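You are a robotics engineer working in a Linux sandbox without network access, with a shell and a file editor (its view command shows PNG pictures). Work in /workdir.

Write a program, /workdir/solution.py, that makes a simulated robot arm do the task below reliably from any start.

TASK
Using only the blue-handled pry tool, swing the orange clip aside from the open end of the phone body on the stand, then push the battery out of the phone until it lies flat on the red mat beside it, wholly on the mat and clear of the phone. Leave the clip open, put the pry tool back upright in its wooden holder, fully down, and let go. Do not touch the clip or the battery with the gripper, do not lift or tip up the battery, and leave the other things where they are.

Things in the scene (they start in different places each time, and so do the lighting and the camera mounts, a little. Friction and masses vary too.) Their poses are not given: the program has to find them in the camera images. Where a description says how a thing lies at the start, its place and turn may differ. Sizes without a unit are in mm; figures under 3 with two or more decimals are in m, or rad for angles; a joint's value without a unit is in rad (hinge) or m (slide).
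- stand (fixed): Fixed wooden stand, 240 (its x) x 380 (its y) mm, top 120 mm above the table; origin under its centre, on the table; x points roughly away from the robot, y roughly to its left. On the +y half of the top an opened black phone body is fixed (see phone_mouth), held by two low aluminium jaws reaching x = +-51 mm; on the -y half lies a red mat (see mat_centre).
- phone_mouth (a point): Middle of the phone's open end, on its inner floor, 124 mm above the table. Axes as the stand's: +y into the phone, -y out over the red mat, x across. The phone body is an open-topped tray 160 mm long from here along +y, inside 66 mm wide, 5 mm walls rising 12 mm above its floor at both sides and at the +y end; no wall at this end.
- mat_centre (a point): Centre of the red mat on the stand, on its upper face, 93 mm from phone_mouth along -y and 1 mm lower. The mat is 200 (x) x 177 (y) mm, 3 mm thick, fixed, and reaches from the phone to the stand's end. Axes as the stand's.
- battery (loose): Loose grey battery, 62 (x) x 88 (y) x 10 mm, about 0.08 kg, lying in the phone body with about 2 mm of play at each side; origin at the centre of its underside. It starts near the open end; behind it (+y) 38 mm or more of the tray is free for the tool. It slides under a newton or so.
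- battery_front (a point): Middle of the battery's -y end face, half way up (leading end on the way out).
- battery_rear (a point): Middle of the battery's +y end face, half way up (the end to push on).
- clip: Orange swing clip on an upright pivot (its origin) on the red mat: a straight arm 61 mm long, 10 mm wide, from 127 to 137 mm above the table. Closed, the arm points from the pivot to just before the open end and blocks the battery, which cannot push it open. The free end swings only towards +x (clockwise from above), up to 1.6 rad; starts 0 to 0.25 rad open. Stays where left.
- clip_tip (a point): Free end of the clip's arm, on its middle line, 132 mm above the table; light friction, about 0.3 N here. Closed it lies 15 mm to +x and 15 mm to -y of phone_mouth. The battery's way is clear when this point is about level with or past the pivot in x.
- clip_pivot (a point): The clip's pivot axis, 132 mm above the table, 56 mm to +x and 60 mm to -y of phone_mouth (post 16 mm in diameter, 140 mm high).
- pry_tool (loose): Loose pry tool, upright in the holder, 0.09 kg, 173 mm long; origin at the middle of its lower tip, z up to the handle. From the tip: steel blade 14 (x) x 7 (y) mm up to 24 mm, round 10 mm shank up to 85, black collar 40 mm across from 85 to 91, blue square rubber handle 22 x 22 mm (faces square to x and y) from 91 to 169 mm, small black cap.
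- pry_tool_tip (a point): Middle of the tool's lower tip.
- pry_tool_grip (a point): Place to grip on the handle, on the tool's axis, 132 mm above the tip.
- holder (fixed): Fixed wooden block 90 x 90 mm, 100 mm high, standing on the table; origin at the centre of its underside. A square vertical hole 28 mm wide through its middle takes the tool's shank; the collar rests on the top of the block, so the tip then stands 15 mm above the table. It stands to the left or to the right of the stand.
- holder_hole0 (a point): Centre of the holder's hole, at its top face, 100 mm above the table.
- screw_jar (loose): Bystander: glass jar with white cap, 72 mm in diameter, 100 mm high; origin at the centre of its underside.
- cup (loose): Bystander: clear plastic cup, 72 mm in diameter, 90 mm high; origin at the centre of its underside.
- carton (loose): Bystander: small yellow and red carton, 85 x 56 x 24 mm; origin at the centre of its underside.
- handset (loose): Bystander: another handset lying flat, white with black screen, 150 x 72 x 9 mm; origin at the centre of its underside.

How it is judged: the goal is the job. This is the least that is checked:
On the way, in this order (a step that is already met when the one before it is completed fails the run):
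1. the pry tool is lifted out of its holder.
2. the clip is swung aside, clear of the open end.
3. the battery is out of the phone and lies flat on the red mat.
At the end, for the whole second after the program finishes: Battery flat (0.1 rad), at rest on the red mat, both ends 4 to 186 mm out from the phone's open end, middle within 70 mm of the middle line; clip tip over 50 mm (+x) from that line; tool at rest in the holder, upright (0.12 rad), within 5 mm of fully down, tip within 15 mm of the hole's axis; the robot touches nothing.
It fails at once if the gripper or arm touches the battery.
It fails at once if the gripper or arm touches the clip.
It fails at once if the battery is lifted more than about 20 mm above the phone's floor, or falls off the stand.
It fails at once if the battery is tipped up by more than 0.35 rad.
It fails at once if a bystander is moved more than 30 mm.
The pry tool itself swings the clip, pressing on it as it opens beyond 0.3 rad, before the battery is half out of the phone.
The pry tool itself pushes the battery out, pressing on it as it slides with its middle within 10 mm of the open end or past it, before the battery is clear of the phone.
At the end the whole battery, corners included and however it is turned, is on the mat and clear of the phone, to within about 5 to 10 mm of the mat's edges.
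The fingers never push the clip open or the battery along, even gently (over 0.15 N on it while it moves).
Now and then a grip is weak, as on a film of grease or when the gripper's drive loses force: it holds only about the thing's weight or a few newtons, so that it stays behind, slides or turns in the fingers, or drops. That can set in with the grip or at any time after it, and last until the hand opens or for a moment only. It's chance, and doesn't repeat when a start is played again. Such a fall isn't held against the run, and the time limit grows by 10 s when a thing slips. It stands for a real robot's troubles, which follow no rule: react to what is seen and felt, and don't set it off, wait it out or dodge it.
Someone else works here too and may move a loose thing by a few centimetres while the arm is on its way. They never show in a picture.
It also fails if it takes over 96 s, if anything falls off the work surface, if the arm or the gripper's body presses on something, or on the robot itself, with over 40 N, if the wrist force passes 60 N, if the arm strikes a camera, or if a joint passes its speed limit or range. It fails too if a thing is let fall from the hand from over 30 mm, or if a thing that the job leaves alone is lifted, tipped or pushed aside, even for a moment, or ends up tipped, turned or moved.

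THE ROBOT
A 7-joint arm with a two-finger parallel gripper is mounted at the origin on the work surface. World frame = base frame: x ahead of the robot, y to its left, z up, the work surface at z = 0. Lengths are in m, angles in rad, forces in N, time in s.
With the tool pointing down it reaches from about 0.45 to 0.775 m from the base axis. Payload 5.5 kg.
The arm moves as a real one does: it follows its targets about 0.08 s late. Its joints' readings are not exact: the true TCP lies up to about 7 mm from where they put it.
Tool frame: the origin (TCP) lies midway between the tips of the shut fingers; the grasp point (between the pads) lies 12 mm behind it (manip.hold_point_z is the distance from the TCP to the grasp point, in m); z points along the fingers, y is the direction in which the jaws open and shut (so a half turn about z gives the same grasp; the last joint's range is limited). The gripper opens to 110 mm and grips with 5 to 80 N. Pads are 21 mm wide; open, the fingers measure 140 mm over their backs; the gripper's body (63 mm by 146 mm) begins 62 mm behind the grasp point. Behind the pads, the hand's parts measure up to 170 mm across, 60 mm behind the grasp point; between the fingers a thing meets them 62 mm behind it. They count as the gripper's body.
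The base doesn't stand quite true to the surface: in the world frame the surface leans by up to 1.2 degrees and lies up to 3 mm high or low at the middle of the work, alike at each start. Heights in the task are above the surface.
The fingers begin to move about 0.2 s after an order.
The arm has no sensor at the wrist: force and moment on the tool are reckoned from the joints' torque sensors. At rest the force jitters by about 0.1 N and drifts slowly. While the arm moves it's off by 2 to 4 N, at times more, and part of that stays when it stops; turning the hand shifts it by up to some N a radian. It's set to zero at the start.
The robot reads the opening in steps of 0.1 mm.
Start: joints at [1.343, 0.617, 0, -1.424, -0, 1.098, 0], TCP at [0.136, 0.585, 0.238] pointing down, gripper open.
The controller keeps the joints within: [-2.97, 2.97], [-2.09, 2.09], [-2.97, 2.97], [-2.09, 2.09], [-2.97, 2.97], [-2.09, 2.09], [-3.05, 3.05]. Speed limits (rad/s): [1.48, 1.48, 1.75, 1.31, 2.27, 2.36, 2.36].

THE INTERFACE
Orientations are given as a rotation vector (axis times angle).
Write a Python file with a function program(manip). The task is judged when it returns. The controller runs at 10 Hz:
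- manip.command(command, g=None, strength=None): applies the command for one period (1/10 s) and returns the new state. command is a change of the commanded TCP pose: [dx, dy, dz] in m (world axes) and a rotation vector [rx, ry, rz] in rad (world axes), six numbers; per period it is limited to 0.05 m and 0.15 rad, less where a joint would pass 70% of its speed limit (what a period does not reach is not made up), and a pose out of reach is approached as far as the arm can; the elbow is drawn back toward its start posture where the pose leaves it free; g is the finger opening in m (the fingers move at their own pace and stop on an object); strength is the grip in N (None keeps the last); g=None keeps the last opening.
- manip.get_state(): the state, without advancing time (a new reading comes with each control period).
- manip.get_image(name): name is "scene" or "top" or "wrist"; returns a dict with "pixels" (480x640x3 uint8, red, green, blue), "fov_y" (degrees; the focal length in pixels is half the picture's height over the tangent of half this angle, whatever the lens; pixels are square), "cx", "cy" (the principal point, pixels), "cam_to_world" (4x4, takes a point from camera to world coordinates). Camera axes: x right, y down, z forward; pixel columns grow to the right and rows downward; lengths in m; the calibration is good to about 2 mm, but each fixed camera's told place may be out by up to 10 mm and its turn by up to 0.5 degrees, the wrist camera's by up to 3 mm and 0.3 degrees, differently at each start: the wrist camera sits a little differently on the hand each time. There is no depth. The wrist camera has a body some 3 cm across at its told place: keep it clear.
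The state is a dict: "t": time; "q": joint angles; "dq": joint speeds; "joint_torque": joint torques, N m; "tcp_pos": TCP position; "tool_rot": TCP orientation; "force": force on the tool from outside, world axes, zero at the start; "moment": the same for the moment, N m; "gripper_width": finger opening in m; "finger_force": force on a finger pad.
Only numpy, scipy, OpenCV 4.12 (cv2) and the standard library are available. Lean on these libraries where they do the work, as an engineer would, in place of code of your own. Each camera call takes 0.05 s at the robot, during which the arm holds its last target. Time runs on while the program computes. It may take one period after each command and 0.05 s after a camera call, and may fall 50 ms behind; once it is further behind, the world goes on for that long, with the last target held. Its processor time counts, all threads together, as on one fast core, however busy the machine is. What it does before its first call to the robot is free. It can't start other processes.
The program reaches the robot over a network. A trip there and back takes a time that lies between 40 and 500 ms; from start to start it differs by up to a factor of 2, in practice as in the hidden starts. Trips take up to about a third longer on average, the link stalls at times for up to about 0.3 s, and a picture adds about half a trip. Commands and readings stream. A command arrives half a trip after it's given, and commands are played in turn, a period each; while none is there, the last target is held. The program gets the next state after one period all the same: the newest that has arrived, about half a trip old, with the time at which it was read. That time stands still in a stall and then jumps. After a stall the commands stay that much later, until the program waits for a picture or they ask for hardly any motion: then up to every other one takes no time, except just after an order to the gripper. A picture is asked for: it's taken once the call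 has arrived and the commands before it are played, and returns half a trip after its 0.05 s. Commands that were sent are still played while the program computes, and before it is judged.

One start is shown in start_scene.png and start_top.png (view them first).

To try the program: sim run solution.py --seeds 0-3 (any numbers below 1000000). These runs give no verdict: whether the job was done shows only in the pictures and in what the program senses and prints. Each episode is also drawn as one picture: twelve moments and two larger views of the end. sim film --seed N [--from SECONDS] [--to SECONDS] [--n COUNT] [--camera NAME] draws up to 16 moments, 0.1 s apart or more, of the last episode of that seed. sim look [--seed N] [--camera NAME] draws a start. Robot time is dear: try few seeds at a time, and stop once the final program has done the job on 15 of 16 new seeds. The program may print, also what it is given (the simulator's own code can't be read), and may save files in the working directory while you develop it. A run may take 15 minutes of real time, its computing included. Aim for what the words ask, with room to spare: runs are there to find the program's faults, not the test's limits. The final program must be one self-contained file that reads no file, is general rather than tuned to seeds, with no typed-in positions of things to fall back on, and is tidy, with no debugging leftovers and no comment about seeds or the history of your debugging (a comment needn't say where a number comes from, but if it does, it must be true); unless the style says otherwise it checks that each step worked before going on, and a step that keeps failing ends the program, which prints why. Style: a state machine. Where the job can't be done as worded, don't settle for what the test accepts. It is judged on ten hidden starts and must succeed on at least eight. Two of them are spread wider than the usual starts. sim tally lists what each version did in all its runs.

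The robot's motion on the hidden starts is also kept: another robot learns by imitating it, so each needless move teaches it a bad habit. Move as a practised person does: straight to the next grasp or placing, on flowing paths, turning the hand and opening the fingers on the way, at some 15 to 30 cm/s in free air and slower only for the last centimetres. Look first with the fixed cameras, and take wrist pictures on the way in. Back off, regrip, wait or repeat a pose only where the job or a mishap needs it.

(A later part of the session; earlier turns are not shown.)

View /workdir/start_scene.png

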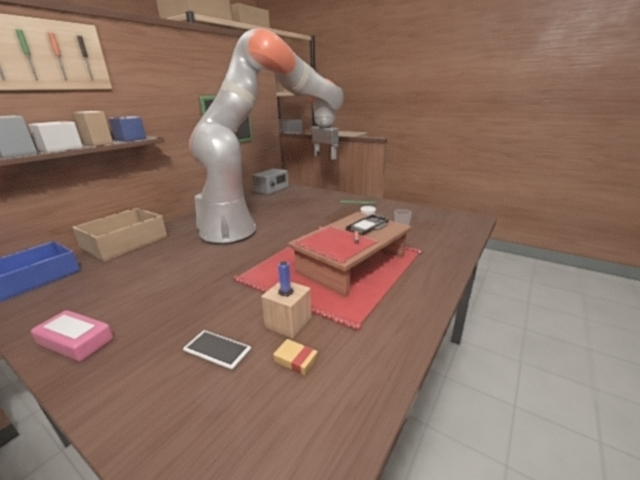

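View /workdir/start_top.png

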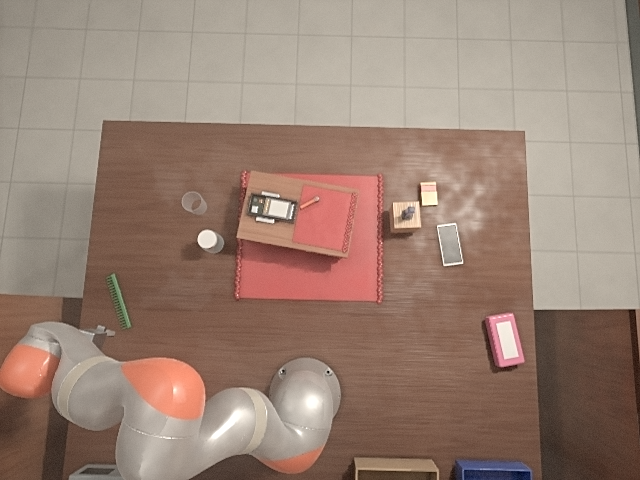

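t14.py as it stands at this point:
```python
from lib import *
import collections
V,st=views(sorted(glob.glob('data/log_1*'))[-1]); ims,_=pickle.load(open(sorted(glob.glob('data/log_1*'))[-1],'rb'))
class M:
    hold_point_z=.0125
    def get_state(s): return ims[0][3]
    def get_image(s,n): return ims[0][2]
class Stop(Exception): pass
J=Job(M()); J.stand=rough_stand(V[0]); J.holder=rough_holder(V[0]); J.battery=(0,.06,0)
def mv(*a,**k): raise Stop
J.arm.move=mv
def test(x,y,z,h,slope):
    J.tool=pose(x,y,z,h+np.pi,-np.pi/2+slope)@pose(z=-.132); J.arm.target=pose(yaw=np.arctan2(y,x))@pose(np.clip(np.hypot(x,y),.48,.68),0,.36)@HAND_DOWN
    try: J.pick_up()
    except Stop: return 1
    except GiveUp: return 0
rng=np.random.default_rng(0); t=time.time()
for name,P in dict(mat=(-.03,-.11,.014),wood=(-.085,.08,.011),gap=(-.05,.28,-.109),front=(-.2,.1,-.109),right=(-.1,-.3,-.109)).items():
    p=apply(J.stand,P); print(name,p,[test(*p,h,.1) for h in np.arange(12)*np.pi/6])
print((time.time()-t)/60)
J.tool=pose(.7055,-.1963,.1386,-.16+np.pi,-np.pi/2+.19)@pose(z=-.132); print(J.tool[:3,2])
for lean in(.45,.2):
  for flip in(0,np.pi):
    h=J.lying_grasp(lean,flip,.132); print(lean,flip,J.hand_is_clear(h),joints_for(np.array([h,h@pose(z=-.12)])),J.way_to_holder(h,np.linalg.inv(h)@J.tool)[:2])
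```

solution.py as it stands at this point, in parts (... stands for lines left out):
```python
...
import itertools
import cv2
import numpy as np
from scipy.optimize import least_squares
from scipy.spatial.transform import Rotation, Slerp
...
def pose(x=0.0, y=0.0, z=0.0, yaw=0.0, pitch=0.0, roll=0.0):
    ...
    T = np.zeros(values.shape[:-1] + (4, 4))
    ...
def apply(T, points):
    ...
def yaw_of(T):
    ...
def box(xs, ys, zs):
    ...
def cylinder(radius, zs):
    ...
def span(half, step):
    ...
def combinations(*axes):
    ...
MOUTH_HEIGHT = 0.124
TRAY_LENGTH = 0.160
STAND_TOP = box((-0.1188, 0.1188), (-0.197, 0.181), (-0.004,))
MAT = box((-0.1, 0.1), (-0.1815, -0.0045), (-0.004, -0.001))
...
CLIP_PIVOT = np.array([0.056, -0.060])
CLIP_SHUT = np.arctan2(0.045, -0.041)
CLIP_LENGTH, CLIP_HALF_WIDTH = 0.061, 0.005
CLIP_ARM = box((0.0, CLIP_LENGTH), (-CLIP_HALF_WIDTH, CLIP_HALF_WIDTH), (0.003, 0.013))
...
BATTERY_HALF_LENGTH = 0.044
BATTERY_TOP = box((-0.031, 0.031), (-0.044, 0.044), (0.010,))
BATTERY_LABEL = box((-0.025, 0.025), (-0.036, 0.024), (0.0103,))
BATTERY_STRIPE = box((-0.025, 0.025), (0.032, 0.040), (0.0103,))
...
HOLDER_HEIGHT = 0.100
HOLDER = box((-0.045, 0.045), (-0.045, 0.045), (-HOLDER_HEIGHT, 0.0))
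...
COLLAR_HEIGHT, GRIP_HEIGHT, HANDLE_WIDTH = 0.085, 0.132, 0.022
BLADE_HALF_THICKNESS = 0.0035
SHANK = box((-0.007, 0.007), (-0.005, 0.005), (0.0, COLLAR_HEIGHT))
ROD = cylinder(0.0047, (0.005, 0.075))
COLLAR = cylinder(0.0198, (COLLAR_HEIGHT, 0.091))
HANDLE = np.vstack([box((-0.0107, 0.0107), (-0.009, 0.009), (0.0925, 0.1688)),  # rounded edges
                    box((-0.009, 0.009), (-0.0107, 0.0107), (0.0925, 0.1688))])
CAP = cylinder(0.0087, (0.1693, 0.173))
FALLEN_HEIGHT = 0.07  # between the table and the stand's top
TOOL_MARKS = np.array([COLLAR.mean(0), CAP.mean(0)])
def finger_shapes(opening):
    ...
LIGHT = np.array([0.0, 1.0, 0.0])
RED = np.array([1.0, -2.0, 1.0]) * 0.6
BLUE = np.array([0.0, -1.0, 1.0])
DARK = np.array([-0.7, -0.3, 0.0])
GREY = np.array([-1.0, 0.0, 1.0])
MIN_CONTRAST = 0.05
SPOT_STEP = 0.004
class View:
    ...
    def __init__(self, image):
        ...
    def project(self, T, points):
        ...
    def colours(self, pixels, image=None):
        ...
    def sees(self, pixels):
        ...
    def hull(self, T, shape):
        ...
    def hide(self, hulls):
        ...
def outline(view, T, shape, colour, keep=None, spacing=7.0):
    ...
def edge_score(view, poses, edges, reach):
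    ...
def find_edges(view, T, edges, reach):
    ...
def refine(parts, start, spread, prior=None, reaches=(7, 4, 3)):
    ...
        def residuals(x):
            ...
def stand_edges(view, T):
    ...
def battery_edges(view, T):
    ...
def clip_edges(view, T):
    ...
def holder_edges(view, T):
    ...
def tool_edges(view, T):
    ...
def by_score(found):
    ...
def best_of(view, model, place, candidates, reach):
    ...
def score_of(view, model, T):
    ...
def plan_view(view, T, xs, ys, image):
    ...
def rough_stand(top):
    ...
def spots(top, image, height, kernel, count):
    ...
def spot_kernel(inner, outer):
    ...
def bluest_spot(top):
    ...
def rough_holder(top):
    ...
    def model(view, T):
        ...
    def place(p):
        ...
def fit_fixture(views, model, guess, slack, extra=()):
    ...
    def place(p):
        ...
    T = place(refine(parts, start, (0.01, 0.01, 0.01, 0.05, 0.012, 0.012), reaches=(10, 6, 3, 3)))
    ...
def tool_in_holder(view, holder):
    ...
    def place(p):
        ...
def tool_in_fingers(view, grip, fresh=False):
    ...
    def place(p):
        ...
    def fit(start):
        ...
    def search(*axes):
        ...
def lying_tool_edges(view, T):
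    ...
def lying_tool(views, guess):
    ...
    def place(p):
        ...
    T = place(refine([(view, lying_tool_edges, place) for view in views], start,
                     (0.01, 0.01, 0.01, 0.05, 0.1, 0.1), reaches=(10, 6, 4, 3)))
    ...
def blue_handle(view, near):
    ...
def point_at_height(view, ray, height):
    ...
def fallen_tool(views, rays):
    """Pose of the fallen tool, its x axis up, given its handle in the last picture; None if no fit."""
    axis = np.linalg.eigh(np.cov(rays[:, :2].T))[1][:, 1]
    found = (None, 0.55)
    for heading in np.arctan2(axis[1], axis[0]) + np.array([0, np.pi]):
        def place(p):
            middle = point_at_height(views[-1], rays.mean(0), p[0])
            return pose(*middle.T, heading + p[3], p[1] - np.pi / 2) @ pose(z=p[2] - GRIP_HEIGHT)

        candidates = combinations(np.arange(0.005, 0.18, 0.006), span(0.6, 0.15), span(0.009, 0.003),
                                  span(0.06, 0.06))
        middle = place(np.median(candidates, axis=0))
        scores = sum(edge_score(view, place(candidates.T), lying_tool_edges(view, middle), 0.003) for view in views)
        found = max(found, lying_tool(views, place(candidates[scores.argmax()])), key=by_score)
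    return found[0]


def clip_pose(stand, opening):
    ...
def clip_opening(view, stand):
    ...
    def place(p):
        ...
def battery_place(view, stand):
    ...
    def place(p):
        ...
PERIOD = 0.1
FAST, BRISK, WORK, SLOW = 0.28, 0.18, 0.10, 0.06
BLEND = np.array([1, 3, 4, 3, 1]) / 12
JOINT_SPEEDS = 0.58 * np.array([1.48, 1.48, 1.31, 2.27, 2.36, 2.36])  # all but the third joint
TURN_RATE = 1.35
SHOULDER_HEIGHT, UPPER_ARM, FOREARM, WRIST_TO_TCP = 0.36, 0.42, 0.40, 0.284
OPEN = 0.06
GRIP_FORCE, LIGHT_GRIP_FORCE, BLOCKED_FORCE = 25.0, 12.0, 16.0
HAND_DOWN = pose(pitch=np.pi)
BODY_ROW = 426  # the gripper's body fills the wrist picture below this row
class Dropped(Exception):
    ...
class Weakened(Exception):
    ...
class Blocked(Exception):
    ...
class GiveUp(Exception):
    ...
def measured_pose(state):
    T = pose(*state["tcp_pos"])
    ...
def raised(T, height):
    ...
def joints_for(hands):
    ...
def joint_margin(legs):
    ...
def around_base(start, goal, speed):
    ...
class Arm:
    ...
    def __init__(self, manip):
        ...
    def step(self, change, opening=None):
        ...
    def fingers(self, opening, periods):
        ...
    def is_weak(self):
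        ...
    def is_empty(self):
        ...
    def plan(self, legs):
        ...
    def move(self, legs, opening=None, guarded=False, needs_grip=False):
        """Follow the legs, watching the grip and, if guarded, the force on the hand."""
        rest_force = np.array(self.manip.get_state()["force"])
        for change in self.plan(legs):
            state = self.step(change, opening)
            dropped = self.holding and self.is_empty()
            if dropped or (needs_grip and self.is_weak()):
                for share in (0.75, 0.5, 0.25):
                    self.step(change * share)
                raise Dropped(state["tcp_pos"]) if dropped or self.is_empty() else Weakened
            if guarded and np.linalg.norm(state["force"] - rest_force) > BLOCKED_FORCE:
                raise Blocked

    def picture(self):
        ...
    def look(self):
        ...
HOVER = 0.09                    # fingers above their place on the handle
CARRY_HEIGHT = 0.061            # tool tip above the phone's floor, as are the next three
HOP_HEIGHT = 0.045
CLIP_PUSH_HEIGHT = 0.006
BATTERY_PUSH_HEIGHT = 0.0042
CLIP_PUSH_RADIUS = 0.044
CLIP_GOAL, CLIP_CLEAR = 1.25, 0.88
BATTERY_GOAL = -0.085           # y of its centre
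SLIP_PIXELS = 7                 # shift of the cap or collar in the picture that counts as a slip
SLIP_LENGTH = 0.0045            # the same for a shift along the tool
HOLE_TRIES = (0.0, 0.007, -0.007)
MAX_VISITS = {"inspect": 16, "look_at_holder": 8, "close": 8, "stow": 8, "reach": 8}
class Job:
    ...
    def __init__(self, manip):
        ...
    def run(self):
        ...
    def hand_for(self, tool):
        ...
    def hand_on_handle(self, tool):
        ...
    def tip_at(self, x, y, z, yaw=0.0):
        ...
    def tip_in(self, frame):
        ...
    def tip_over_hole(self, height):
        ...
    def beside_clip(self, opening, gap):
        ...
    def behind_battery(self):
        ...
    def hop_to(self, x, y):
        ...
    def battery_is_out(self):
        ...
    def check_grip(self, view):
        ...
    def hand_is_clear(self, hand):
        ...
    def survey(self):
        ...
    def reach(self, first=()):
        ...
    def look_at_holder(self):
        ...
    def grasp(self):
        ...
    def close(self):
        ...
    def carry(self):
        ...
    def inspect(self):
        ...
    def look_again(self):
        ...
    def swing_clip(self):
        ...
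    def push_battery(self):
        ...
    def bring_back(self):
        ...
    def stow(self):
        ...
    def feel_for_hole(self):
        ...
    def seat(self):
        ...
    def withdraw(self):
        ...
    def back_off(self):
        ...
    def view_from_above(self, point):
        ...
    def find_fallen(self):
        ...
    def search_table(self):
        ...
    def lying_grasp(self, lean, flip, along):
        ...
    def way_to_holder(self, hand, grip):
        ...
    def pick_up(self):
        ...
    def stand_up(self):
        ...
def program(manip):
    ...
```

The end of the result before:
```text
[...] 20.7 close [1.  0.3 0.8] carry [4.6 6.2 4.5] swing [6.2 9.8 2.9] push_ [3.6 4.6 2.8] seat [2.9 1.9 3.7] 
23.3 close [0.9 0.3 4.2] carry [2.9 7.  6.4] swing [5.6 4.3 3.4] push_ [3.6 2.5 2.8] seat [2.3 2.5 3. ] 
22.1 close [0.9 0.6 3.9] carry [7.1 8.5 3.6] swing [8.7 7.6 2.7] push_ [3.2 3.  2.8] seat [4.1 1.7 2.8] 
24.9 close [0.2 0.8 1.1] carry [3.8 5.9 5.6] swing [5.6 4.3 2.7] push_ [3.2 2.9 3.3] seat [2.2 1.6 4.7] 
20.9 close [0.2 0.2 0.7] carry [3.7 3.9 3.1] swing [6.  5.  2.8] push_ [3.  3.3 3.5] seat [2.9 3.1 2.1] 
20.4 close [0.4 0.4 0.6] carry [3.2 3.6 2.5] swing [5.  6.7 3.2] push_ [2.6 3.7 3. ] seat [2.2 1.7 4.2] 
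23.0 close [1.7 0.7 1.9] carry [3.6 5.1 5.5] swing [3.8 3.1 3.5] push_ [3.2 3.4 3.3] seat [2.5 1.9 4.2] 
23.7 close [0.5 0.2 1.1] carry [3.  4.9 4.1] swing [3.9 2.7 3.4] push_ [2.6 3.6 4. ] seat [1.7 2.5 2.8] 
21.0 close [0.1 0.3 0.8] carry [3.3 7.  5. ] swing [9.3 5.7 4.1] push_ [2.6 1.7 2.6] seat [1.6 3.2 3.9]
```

```bash
cd /workdir; wc -l solution.py; awk 'length>115{print FILENAME": "FNR": "length}' solution.py; python3 - <<'E'
import re
s=open('/workdir/solution.py').read()
for n in set(re.findall(r'^(?:def |    def )?([A-Za-z_]+)(?:,| =|\()',s,re.M))|set(re.findall(r'\b[A-Z_]{4,}\b',s)):
    if len(re.findall(r'\b'+n+r'\b',s))<2: print('unused',n)
E
sed -n '/^# -* the job/,$p' solution.py
```

```text
1061 solution.py
solution.py: 438: 116
solution.py: 1023: 116
unused INTER_LINEAR
unused TM_CCOEFF_NORMED
unused program
unused CC_STAT_AREA
# ---------------------------------------------------------------- the job

HOVER = 0.09                    # fingers above their place on the handle
CARRY_HEIGHT = 0.061            # tool tip above the phone's floor, as are the next three
HOP_HEIGHT = 0.045
CLIP_PUSH_HEIGHT = 0.006
BATTERY_PUSH_HEIGHT = 0.0042
CLIP_PUSH_RADIUS = 0.044
CLIP_GOAL, CLIP_CLEAR = 1.25, 0.88
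BATTERY_GOAL = -0.085           # y of its centre
SLIP_PIXELS = 7                 # shift of the cap or collar in the picture that counts as a slip
SLIP_LENGTH = 0.0045            # the same for a shift along the tool
HOLE_TRIES = (0.0, 0.007, -0.007)
MAX_VISITS = {"inspect": 16, "look_at_holder": 8, "close": 8, "stow": 8, "reach": 8}


class Job:
    """The state machine: each state is a method that returns the next one."""

    def __init__(self, manip):
        self.manip = manip
        self.arm = Arm(manip)
        self.stand = self.holder = self.tool = None
        self.holder_seen = False
        self.stand_views = []
        self.grip = None           # the tool in the hand frame
        self.seen_grip = None      # the same by the wrist picture alone, to compare later ones with
        self.grip_is_good = False  # taken from the holder, and not moved in the fingers since
        self.stow_yaw = None
        self.misses = 0
        self.lost_at, self.tool_views = None, []
        self.opening, self.battery = 0.0, None
        self.work_done = False

    def run(self):
        state, visits = self.survey, {}
        while state is not None:
            name = state.__name__
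            visits[name] = visits.get(name, 0) + 1
            if visits[name] > MAX_VISITS.get(name, 5):
                raise GiveUp(f"the step '{name}' keeps failing")
            try:
                state = state()
            except Dropped as drop:
                print(f"{name}: the tool has left the fingers")
                self.arm.holding, self.lost_at = False, np.array(drop.args[0][:2])
                at_holder = np.linalg.norm(self.lost_at - self.holder[:2, 3]) < 0.05
                state = self.withdraw if at_holder else self.find_fallen
            except Weakened:
                print(f"{name}: the grip has weakened")
                state = self.bring_back
            except Blocked:
                print(f"{name}: ran into something")
                state = self.back_off

    # -- places

    def hand_for(self, tool):
        return tool @ np.linalg.inv(self.grip)

    def hand_on_handle(self, tool):
        grasp = apply(tool, (0, 0, GRIP_HEIGHT - self.manip.hold_point_z))
        return pose(*grasp, yaw_of(tool)) @ HAND_DOWN

    def tip_at(self, x, y, z, yaw=0.0):
        """Hand pose that holds the tool upright with its tip at a point in the stand frame."""
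        return self.hand_for(self.stand @ pose(x, y, z, yaw))

    def tip_in(self, frame):
        return (np.linalg.inv(frame) @ self.arm.target @ self.grip)[:3, 3]

    def tip_over_hole(self, height):
        aside = pose(x=HOLE_TRIES[self.misses % len(HOLE_TRIES)])
        return self.hand_for(self.holder @ pose(z=height, yaw=self.stow_yaw) @ aside)

    def beside_clip(self, opening, gap):
        """The blade's (x, y, yaw) when its flat faces the clip's arm across a gap."""
        arm = clip_pose(np.eye(4), opening)
        x, y, _ = apply(arm, (CLIP_PUSH_RADIUS, CLIP_HALF_WIDTH + BLADE_HALF_THICKNESS + gap, 0))
        return x, y, yaw_of(arm) - np.pi

    def behind_battery(self):
        """Where the blade goes down behind the battery."""
        x, y, yaw = self.battery
        rear = y + BATTERY_HALF_LENGTH / np.cos(yaw)
        return x, min(rear + 0.016, (rear + TRAY_LENGTH - 0.004) / 2)

    def hop_to(self, x, y):
        """Legs that take the tip over a point, clear of the stand's things; none if it is there."""
        tip = self.tip_in(self.stand)
        if tip[2] < 0.025:
            return [(self.tip_at(*tip[:2], 0.028), BRISK), (self.tip_at(x, y, HOP_HEIGHT), BRISK)]
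        return [(self.tip_at(x, y, HOP_HEIGHT), BRISK)] if np.linalg.norm(tip[:2] - (x, y)) > 0.03 else []

    # -- checks

    def battery_is_out(self):
        x, y, yaw = self.battery
        corners = apply(pose(x, y, 0.0, yaw), BATTERY_TOP)
        return (abs(corners[:, 0]) < 0.095).all() and (abs(corners[:, 1] + 0.093) < 0.08).all()

    def check_grip(self, view):
        """Follow the tool in the fingers; tell whether it still sits as it was gripped."""
        if self.arm.is_empty():
            raise Dropped(view.hand[:3, 3])
        seen, _ = tool_in_fingers(view, self.seen_grip)
        then, now = (view.project(view.hand @ grip, TOOL_MARKS) for grip in (self.seen_grip, seen))
        slid = (np.linalg.inv(self.seen_grip) @ seen)[2, 3]
        if abs(now - then).max() > SLIP_PIXELS or abs(slid) > SLIP_LENGTH:
            print(f"the tool's tip has slipped by {np.linalg.norm((seen - self.grip)[:3, 3]) * 1000:.0f} mm")
            self.grip = self.seen_grip = seen
            self.grip_is_good = False
        view.hide(view.fingers + [view.hull(view.hand @ self.grip, shape) for shape in (SHANK, COLLAR, HANDLE)])
        return self.grip_is_good

    def hand_is_clear(self, hand):
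        """Whether fingers, body, wrist and camera stay off the table, the stand's things and the holder."""
        shapes = finger_shapes(0.045) + [box((-0.032, 0.032), (-0.085, 0.085), (-0.07, -0.16)),
                                         box((-0.075, 0.075), (-0.075, 0.075), (-0.16, -0.36)),
                                         self.arm.mount[:3, 3] + box(*[(-0.02, 0.02)] * 3)]
        points = apply(hand, np.vstack([combinations(*np.linspace(s.min(0), s.max(0), 7).T) for s in shapes]))
        x, y, yaw = self.battery if self.battery is not None else (0.0, 0.06, 0.0)
        # The surfaces that the tool may lie on are set low: its own height keeps the fingers off them.
        solids = [(self.stand, (-2, -2, -1), (2, 2, -MOUTH_HEIGHT - 0.012)),
                  (self.stand, (-0.124, -0.2, -1), (0.124, 0.185, -0.008)),
                  (self.stand, (-0.053, -0.003, -1), (0.053, 0.168, 0.014)),
                  (self.stand @ pose(x, y, 0.0, yaw), (-0.035, -0.048, -1), (0.035, 0.048, 0.014)),
                  (clip_pose(self.stand, self.opening), (-0.012, -0.012, -1), (0.066, 0.012, 0.02)),
                  (self.holder, (-0.049, -0.049, -1), (0.049, 0.049, 0.0))]
        for frame, low, high in solids:
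            local = apply(np.linalg.inv(frame), points)
            if ((local > low) & (local < high)).all(1).any():
                return False
        return True

    # -- states: taking the tool

    def survey(self):
        top = View(self.manip.get_image("top"))
        self.stand, self.holder = rough_stand(top), rough_holder(top)
        if self.stand is None or self.holder is None:
            print("survey: the stand or the holder is not seen")
            return self.survey
        return self.reach

    def reach(self, first=()):
        hover = raised(self.hand_on_handle(raised(self.holder, -COLLAR_HEIGHT)), HOVER)
        start = first[-1][0] if first else self.arm.target
        self.arm.move([*first, *around_base(start, hover, FAST)], opening=OPEN)
        return self.look_at_holder

    def look_at_holder(self):
        view = self.arm.look()
        view.hide(view.fingers)
        if not self.holder_seen:
            holder, score = fit_fixture([view], holder_edges, self.holder, 0.032)
            if score < 0.5:
                print("look_at_holder: the holder is not where the top camera saw it")
                return self.survey
            # Most of the top camera's error is the same at the stand.
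            self.stand[:2, 3] += holder[:2, 3] - self.holder[:2, 3]
            self.holder, self.holder_seen = holder, True
        self.tool = tool_in_holder(view, self.holder)
        if self.tool is None:
            print("look_at_holder: the tool is not in its holder")
            self.lost_at = self.holder[:2, 3]
            return self.find_fallen
        return None if self.work_done else self.grasp

    def grasp(self):
        on_handle = self.hand_on_handle(self.tool)
        legs = [(raised(on_handle, height), BRISK) for height in (0.06, 0.015)
                if self.arm.target[2, 3] > on_handle[2, 3] + height]
        self.arm.move(legs + [(on_handle, SLOW)], guarded=True)
        return self.close

    def close(self):
        """Shut the fingers on the handle, wherever the tool is, and see how it sits in them."""
        self.arm.strength = GRIP_FORCE
        self.arm.fingers(0.0, 5)
        view = self.arm.look()
        if self.arm.is_weak():
            # The fingers may still have been closing, or the reading may be old.
            self.arm.fingers(0.0, 3)
            view = self.arm.look()
        standing = self.tool[2, 2] > 0.95
        width = self.manip.get_state()["gripper_width"]
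        if abs(width - HANDLE_WIDTH) > 0.003:
            print(f"close: the fingers are {width * 1000:.0f} mm apart")
            self.arm.fingers(OPEN, 3)
            return self.withdraw if standing else self.find_fallen
        if self.arm.is_weak():
            print("close: the grip is weak")
            self.arm.fingers(0.045, 3)
            return self.close
        # The fingers have drawn the tool to their middle and squared it up.
        before = np.linalg.inv(view.hand) @ self.tool
        side = np.sign(before[1, 1])
        pitch = np.arctan2(before[0, 2], before[2, 2])
        expected = pose(before[0, 3], 0.0, before[2, 3], pitch=pitch) @ pose(yaw=0.0 if side > 0 else np.pi)
        self.seen_grip, _ = tool_in_fingers(view, expected, fresh=True)
        self.arm.holding, self.grip_is_good = True, standing
        self.misses, self.stow_yaw = 0, 0.0
        if not standing:
            self.grip = pose(y=self.seen_grip[1, 3]) @ expected
            return self.stand_up
        # The holder's top gives the tip's height better than this picture does.
        self.grip = pose(z=expected[2, 3] - self.seen_grip[2, 3]) @ self.seen_grip
        return self.carry

    # -- states: the work on the stand

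    def carry(self):
        clear = raised(self.arm.target, COLLAR_HEIGHT + 0.06)
        x, y = self.beside_clip(self.opening, 0.009)[:2] if self.opening < CLIP_CLEAR else self.behind_battery()
        over = self.tip_at(x, y, CARRY_HEIGHT)
        self.arm.move([(clear, BRISK)] + around_base(clear, over, FAST), needs_grip=True)
        return self.inspect

    def inspect(self):
        """Look at the grip and the stand, and choose what is still to be done."""
        view = self.arm.look()
        firm = self.check_grip(view)
        if len(self.stand_views) < 2:
            slack = 0.004 if self.stand_views else 0.028
            stand, score = fit_fixture(self.stand_views + [view], stand_edges, self.stand, slack)
            if score < 0.5:
                print("inspect: the stand is not seen")
                return self.inspect
            self.stand = stand
            self.stand_views.append(view)
        opening, battery = clip_opening(view, self.stand), battery_place(view, self.stand)
        self.opening = self.opening if opening is None else opening
        self.battery = self.battery if battery is None else battery
        if opening is None or battery is None:
            print("inspect: the clip or the battery is not seen")
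            return self.look_again if firm else self.bring_back
        self.work_done = opening >= CLIP_CLEAR and self.battery_is_out()
        if self.work_done or not firm:
            return self.bring_back
        if opening < CLIP_CLEAR:
            return self.bring_back if self.arm.is_weak() else self.swing_clip
        return self.push_battery

    def look_again(self):
        self.arm.move(self.hop_to(-0.03, 0.0) + [(self.tip_at(-0.03, 0.0, CARRY_HEIGHT), BRISK)])
        return self.inspect

    def swing_clip(self):
        """Turn the blade with the clip, so that the load bears on the faces of the pads."""
        x, y, yaw = self.beside_clip(self.opening, 0.009)
        legs = self.hop_to(x, y)
        legs += [(self.tip_at(x, y, 0.022, yaw), BRISK), (self.tip_at(x, y, CLIP_PUSH_HEIGHT, yaw), SLOW)]
        for opening in np.linspace(self.opening, CLIP_GOAL, 8):
            x, y, yaw = self.beside_clip(opening, 0.0)
            legs.append((self.tip_at(x, y, CLIP_PUSH_HEIGHT, yaw), SLOW))
        x, y, yaw = self.beside_clip(CLIP_GOAL, 0.004)
        legs += [(self.tip_at(x, y, 0.028, yaw), WORK), (self.tip_at(*self.behind_battery(), HOP_HEIGHT), FAST)]
        self.arm.move(legs, guarded=True)
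        return self.inspect

    def push_battery(self):
        if self.battery[1] + BATTERY_HALF_LENGTH > TRAY_LENGTH - 0.014:
            raise GiveUp("there is no room for the blade behind the battery")
        x, y = self.behind_battery()
        end = BATTERY_GOAL + BATTERY_HALF_LENGTH + BLADE_HALF_THICKNESS
        if y < end + 0.012:
            raise GiveUp("the battery lies over the edge of the mat")
        legs = self.hop_to(x, y)
        legs += [(self.tip_at(x, y, 0.022), WORK), (self.tip_at(x, y, BATTERY_PUSH_HEIGHT), SLOW),
                 (self.tip_at(x, max(y - 0.02, end), BATTERY_PUSH_HEIGHT), SLOW),
                 (self.tip_at(x, end, BATTERY_PUSH_HEIGHT), WORK)]
        self.arm.move(legs, guarded=True)
        return self.inspect

    # -- states: putting the tool back

    def bring_back(self):
        if np.linalg.norm(self.tip_in(self.holder)[:2]) < 0.008:
            return self.stow
        height = self.tip_in(self.stand)[2]
        legs = []
        if height < 0.02:
            off_battery = pose(*self.stand[:3, :3] @ (0, 0.004, 0.015))
            legs.append((off_battery @ self.arm.target, WORK))
        up = raised(self.arm.target, max(CARRY_HEIGHT - height, 0.0))
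        self.arm.move(legs + [(up, BRISK)] + around_base(up, self.tip_over_hole(0.06), FAST))
        return self.stow

    def stow(self):
        firm = self.check_grip(self.arm.look())
        if firm or self.tip_in(self.holder)[2] < -0.015:
            return self.seat
        if not self.hand_is_clear(self.tip_over_hole(0.004 - COLLAR_HEIGHT)):
            return self.stand_up
        return self.feel_for_hole

    def feel_for_hole(self):
        """A tool that has moved in the fingers is tried in the hole gently: a miss pushes it back."""
        self.arm.move([(self.tip_over_hole(0.03), BRISK), (self.tip_over_hole(0.012), WORK)], guarded=True)
        if not self.arm.is_weak():
            self.arm.strength = LIGHT_GRIP_FORCE
        self.arm.move([(self.tip_over_hole(-0.009), SLOW / 2)], guarded=True)
        self.check_grip(self.arm.look())
        if self.tip_in(self.holder)[2] > -0.004:
            raise Blocked
        return self.seat

    def seat(self):
        height = self.tip_in(self.holder)[2]
        legs = [(self.tip_over_hole(level), speed)
                for level, speed in ((0.025, BRISK), (-0.005, WORK), (-0.07, BRISK)) if level < height]
        gap = 0.001 if self.grip_is_good else 0.004
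        self.arm.move(legs + [(self.tip_over_hole(gap - COLLAR_HEIGHT), SLOW)], guarded=True)
        self.arm.holding = False
        self.arm.fingers(OPEN, 3)
        if self.work_done or not self.grip_is_good:
            return self.withdraw
        self.tool = self.holder @ pose(z=-COLLAR_HEIGHT)
        return self.close

    def withdraw(self):
        """Rise off the handle to where the whole tool is in view."""
        level = self.holder[2, 3] - COLLAR_HEIGHT + GRIP_HEIGHT + HOVER - self.manip.hold_point_z
        return self.reach([(raised(self.arm.target, max(level - self.arm.target[2, 3], 0.0)), BRISK)])

    # -- states: mishaps

    def back_off(self):
        """Go straight up from whatever was in the way, and look again."""
        if not self.arm.holding:
            return self.withdraw if self.tool[2, 2] > 0.95 else self.find_fallen
        at_holder = np.linalg.norm(self.tip_in(self.holder)[:2]) < 0.08
        height = self.tip_in(self.holder if at_holder else self.stand)[2]
        if at_holder and height < -0.06:
            # The collar has met the block: the tool is down.
            self.arm.holding = False
            self.arm.fingers(OPEN, 3)
            return self.withdraw
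        self.arm.move([(raised(self.arm.target, HOP_HEIGHT - height), BRISK)])
        if not at_holder:
            return self.inspect
        self.misses += 1
        self.grip_is_good = False
        return self.stow

    def view_from_above(self, point):
        """A wrist picture of the table around a point."""
        bearing, radius = np.arctan2(point[1], point[0]), np.clip(np.linalg.norm(point), 0.48, 0.68)
        above = pose(yaw=bearing) @ pose(radius, 0.0, 0.36) @ HAND_DOWN
        up = raised(self.arm.target, max(0.26 - self.arm.target[2, 3], 0.0))
        self.arm.move([(up, BRISK)] + around_base(up, above, FAST), opening=OPEN)
        view = self.arm.look()
        view.hide(view.fingers)
        return view

    def find_fallen(self):
        """Find the tool's handle near where it was lost, and look at it from a second place."""
        views = [self.view_from_above(self.lost_at)]
        near_holder = np.linalg.norm(self.lost_at - self.holder[:2, 3]) < 0.15
        if near_holder and tool_in_holder(views[0], self.holder) is not None:
            return self.reach
        rays = blue_handle(views[0], self.lost_at)
        if rays is not None:
            self.lost_at = point_at_height(views[0], rays.mean(0), FALLEN_HEIGHT)[:2]
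            side = 1 if self.lost_at[1] > views[0].hand[1, 3] else -1
            views.append(self.view_from_above(self.lost_at + (-0.02, 0.06 * side)))
            rays = blue_handle(views[1], self.lost_at)
        tool = None if rays is None else fallen_tool(views, rays)
        if tool is None:
            print("find_fallen: the tool is not under the hand")
            return self.search_table
        self.tool, self.tool_views = tool, views
        self.lost_at = apply(tool, (0, 0, GRIP_HEIGHT))[:2]
        return self.pick_up

    def search_table(self):
        """Swing the arm out of the top camera's way and look for the handle from there."""
        aside = pose(yaw=1.3 if self.lost_at[1] > 0 else -1.3)
        self.view_from_above(apply(aside, (0.6, 0, 0))[:2])
        self.lost_at = bluest_spot(View(self.manip.get_image("top")))
        return self.find_fallen

    def lying_grasp(self, lean, flip, along):
        """Hand pose on the fallen tool's handle, leaning towards the handle's end."""
        middle = apply(self.tool, (0, 0, along)) + (0, 0, 0.006)
        heading = np.arctan2(self.tool[1, 2], self.tool[0, 2])
        return pose(*middle, heading, lean) @ pose(yaw=flip) @ HAND_DOWN @ pose(z=self.manip.hold_point_z)

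    def way_to_holder(self, hand, grip):
        """The easiest way to raise the fallen tool upright over the hole: (margin, yaw, legs)."""
        up = raised(hand, max(0.26 - hand[2, 3], 0.1))
        ways = []
        for yaw in np.arange(-3, 5) * np.pi / 4:
            over, down = (self.holder @ pose(z=z, yaw=yaw) @ np.linalg.inv(grip) for z in (0.08, -COLLAR_HEIGHT))
            legs = [(up, BRISK)] + around_base(up, over, BRISK)
            if self.hand_is_clear(down):
                ways.append((joint_margin([(hand, 0)] + legs + [(down, 0)]), yaw, legs))
        return max(ways, key=lambda way: way[0], default=(-1.0, 0.0, []))

    def pick_up(self):
        """Grip the handle at a slant, so that the hand can then hold the tool upright."""
        choices = []
        for lean, flip, along in itertools.product((0.7, 0.45, 0.2, 0.0), (np.pi, 0.0), (GRIP_HEIGHT, 0.115, 0.15)):
            hand = self.lying_grasp(lean, flip, along)
            if all(self.hand_is_clear(hand @ pose(z=-back)) for back in (0.0, 0.03, 0.06, 0.1)):
                near = hand @ pose(z=-0.1)
                high = raised(near, max(0.24 - near[2, 3], 0.0))
                legs = around_base(self.arm.target, high, FAST) + [(near, BRISK)]
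                margin = min(joint_margin([(self.arm.target, 0)] + legs + [(hand, 0)]),
                             self.way_to_holder(hand, np.linalg.inv(hand) @ self.tool)[0])
                choices.append((margin, (lean, flip, along), legs))
                if margin > 0.2:
                    break
        margin, choice, legs = max(choices, key=lambda c: c[0], default=(-1.0, None, None))
        if margin < 0:
            raise GiveUp("the tool has fallen where the hand cannot get at it")
        self.arm.move(legs, opening=0.045, guarded=True)
        view = self.arm.look()
        view.hide(view.fingers)
        tool, score = lying_tool(self.tool_views + [view], self.tool)
        if score < 0.5:
            return self.find_fallen
        self.tool = tool
        hand = self.lying_grasp(*choice)
        self.arm.move([(hand @ pose(z=-0.03), BRISK), (hand, SLOW / 2)], guarded=True)
        return self.close

    def stand_up(self):
        _, self.stow_yaw, legs = self.way_to_holder(self.arm.target, self.grip)
        if not legs:
            raise GiveUp("the hand has no room at the holder")
        self.arm.move(legs)
        return self.stow


def program(manip):
    try:
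        Job(manip).run()
        print("done: the clip is open, the battery is on the mat, the tool is in its holder")
    except GiveUp as reason:
        print(f"stopped: {reason}")
```

```bash
cd /workdir; python3 - <<'E'
s=open('solution.py').read()
def rep(a,b):
    global s
    assert s.count(a)==1,a
    s=s.replace(a,b)
rep("        x, y, yaw = self.battery if self.battery is not None else (0.0, 0.06, 0.0)\n","")
rep("                  (self.stand @ pose(x, y, 0.0, yaw), (-0.035, -0.048, -1), (0.035, 0.048, 0.014)),\n","")
rep("        for frame, low, high in solids:","""        if self.battery is not None:
            x, y, yaw = self.battery
            solids.append((self.stand @ pose(x, y, 0.0, yaw), (-0.035, -0.048, -1), (0.035, 0.048, 0.014)))
        for frame, low, high in solids:""")
rep("""                for share in (0.75, 0.5, 0.25):
                    self.step(change * share)
                raise Dropped(state["tcp_pos"]) if dropped or self.is_empty() else Weakened
""","""                if not guarded:  # in free air there is room to slow down
                    for share in (0.75, 0.5, 0.25):
                        self.step(change * share)
                raise Dropped(state["tcp_pos"]) if self.is_empty() else Weakened
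""")
rep("""        for lean, flip, along in itertools.product((0.7, 0.45, 0.2, 0.0), (np.pi, 0.0), (GRIP_HEIGHT, 0.115, 0.15)):
""","""        leans, flips, places = (0.7, 0.45, 0.2, 0.0), (np.pi, 0.0), (GRIP_HEIGHT, 0.115, 0.15)
        for lean, flip, along in itertools.product(leans, flips, places):
""")
rep("""        scores = sum(edge_score(view, place(candidates.T), lying_tool_edges(view, middle), 0.003) for view in views)
""","""        poses = place(candidates.T)
        scores = sum(edge_score(view, poses, lying_tool_edges(view, middle), 0.003) for view in views)
""")
rep("HOLE_TRIES = (0.0, 0.007, -0.007)\n","HOLE_TRIES = (0.0, 0.007, -0.007)  # aim at the hole after each miss, along the tool's x\n")
open('solution.py','w').write(s)
E
python3 t14.py | head -2; sim run solution.py --seeds 100-115 | grep -v "printed"
```

```text
mat [ 0.5376 -0.0903  0.138 ] [1, 1, 1, 1, 1, 1, 1, 1, 1, 1, 1, 1]
wood [0.4979 0.1035 0.135 ] [1, 1, 1, 0, 1, 1, 1, 1, 0, 0, 1, 1]
seed 100: ran (22.33 s, 0.35 s of it while the program computed)
  peaks (forces smoothed over 0.04 s; joint_speed as a share of its limit): {'wrist_N': 2.68, 'joint_speed': 0.54}
    done: the clip is open, the battery is on the mat, the tool is in its holder
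seed 101: ran (22.0 s, 0.34 s of it while the program computed)
  peaks (forces smoothed over 0.04 s; joint_speed as a share of its limit): {'wrist_N': 2.64, 'joint_speed': 0.54}
    done: the clip is open, the battery is on the mat, the tool is in its holder
seed 102: ran (25.55 s, 0.35 s of it while the program computed)
  peaks (forces smoothed over 0.04 s; joint_speed as a share of its limit): {'wrist_N': 6.2, 'joint_speed': 0.54}
    done: the clip is open, the battery is on the mat, the tool is in its holder
seed 103: ran (22.51 s, 0.32 s of it while the program computed)
  peaks (forces smoothed over 0.04 s; joint_speed as a share of its limit): {'wrist_N': 2.67, 'joint_speed': 0.54}
    done: the clip is open, the battery is on the mat, the tool is in its holder
seed 104: ran (25.1 s, 0.28 s of it while the program computed)
  peaks (forces smoothed over 0.04 s; joint_speed as a share of its limit): {'wrist_N': 3.46, 'joint_speed': 0.54}
    done: the clip is open, the battery is on the mat, the tool is in its holder
seed 105: ran (24.44 s, 0.34 s of it while the program computed)
  peaks (forces smoothed over 0.04 s; joint_speed as a share of its limit): {'wrist_N': 2.62, 'joint_speed': 0.54}
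    done: the clip is open, the battery is on the mat, the tool is in its holder
seed 106: ran (24.28 s, 0.3 s of it while the program computed)
  peaks (forces smoothed over 0.04 s; joint_speed as a share of its limit): {'wrist_N': 6.36, 'joint_speed': 0.54}
    done: the clip is open, the battery is on the mat, the tool is in its holder
seed 107: ran (31.36 s, 0.32 s of it while the program computed)
  peaks (forces smoothed over 0.04 s; joint_speed as a share of its limit): {'wrist_N': 25.86, 'joint_speed': 0.55}
    carry: the grip has weakened
    done: the clip is open, the battery is on the mat, the tool is in its holder
seed 108: ran (22.09 s, 0.29 s of it while the program computed)
  peaks (forces smoothed over 0.04 s; joint_speed as a share of its limit): {'wrist_N': 4.2, 'joint_speed': 0.55}
    done: the clip is open, the battery is on the mat, the tool is in its holder
seed 109: ran (44.66 s, 0.33 s of it while the program computed)
  peaks (forces smoothed over 0.04 s; joint_speed as a share of its limit): {'wrist_N': 2.94, 'joint_speed': 0.54}
    carry: the grip has weakened
    the tool's tip has slipped by 4 mm
    the tool's tip has slipped by 2 mm
    done: the clip is open, the battery is on the mat, the tool is in its holder
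seed 110: ran (22.21 s, 0.28 s of it while the program computed)
  peaks (forces smoothed over 0.04 s; joint_speed as a share of its limit): {'wrist_N': 2.7, 'joint_speed': 0.56}
    done: the clip is open, the battery is on the mat, the tool is in its holder
seed 111: ran (24.84 s, 0.3 s of it while the program computed)
  peaks (forces smoothed over 0.04 s; joint_speed as a share of its limit): {'wrist_N': 5.27, 'joint_speed': 0.54}
    done: the clip is open, the battery is on the mat, the tool is in its holder
seed 112: ran (23.93 s, 0.29 s of it while the program computed)
  peaks (forces smoothed over 0.04 s; joint_speed as a share of its limit): {'wrist_N': 2.69, 'joint_speed': 0.54}
    done: the clip is open, the battery is on the mat, the tool is in its holder
seed 113: ran (23.7 s, 0.33 s of it while the program computed)
  peaks (forces smoothed over 0.04 s; joint_speed as a share of its limit): {'wrist_N': 2.66, 'joint_speed': 0.55}
    the tool's tip has slipped by 3 mm
    done: the clip is open, the battery is on the mat, the tool is in its holder
seed 114: ran (38.46 s, 0.31 s of it while the program computed)
  peaks (forces smoothed over 0.04 s; joint_speed as a share of its limit): {'wrist_N': 2.63, 'joint_speed': 0.54}
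    the tool's tip has slipped by 5 mm
    done: the clip is open, the battery is on the mat, the tool is in its holder
seed 115: ran (22.68 s, 0.3 s of it while the program computed)
  peaks (forces smoothed over 0.04 s; joint_speed as a share of its limit): {'wrist_N': 2.7, 'joint_speed': 0.55}
    done: the clip is open, the battery is on the mat, the tool is in its holder
seed 100 drawn, picture: /workdir/pics/film_62_100.png
seed 101 drawn, picture: /workdir/pics/film_62_101.png
seed 102 drawn, picture: /workdir/pics/film_62_102.png
seed 103 drawn, picture: /workdir/pics/film_62_103.png
seed 104 drawn, picture: /workdir/pics/film_62_104.png
seed 105 drawn, picture: /workdir/pics/film_62_105.png
seed 106 drawn, picture: /workdir/pics/film_62_106.png
seed 107 drawn, picture: /workdir/pics/film_62_107.png
seed 108 drawn, picture: /workdir/pics/film_62_108.png
seed 109 drawn, picture: /workdir/pics/film_62_109.png
seed 110 drawn, picture: /workdir/pics/film_62_110.png
seed 111 drawn, picture: /workdir/pics/film_62_111.png
seed 112 drawn, picture: /workdir/pics/film_62_112.png
seed 113 drawn, picture: /workdir/pics/film_62_113.png
seed 114 drawn, picture: /workdir/pics/film_62_114.png
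seed 115 drawn, picture: /workdir/pics/film_62_115.png
16 run
```

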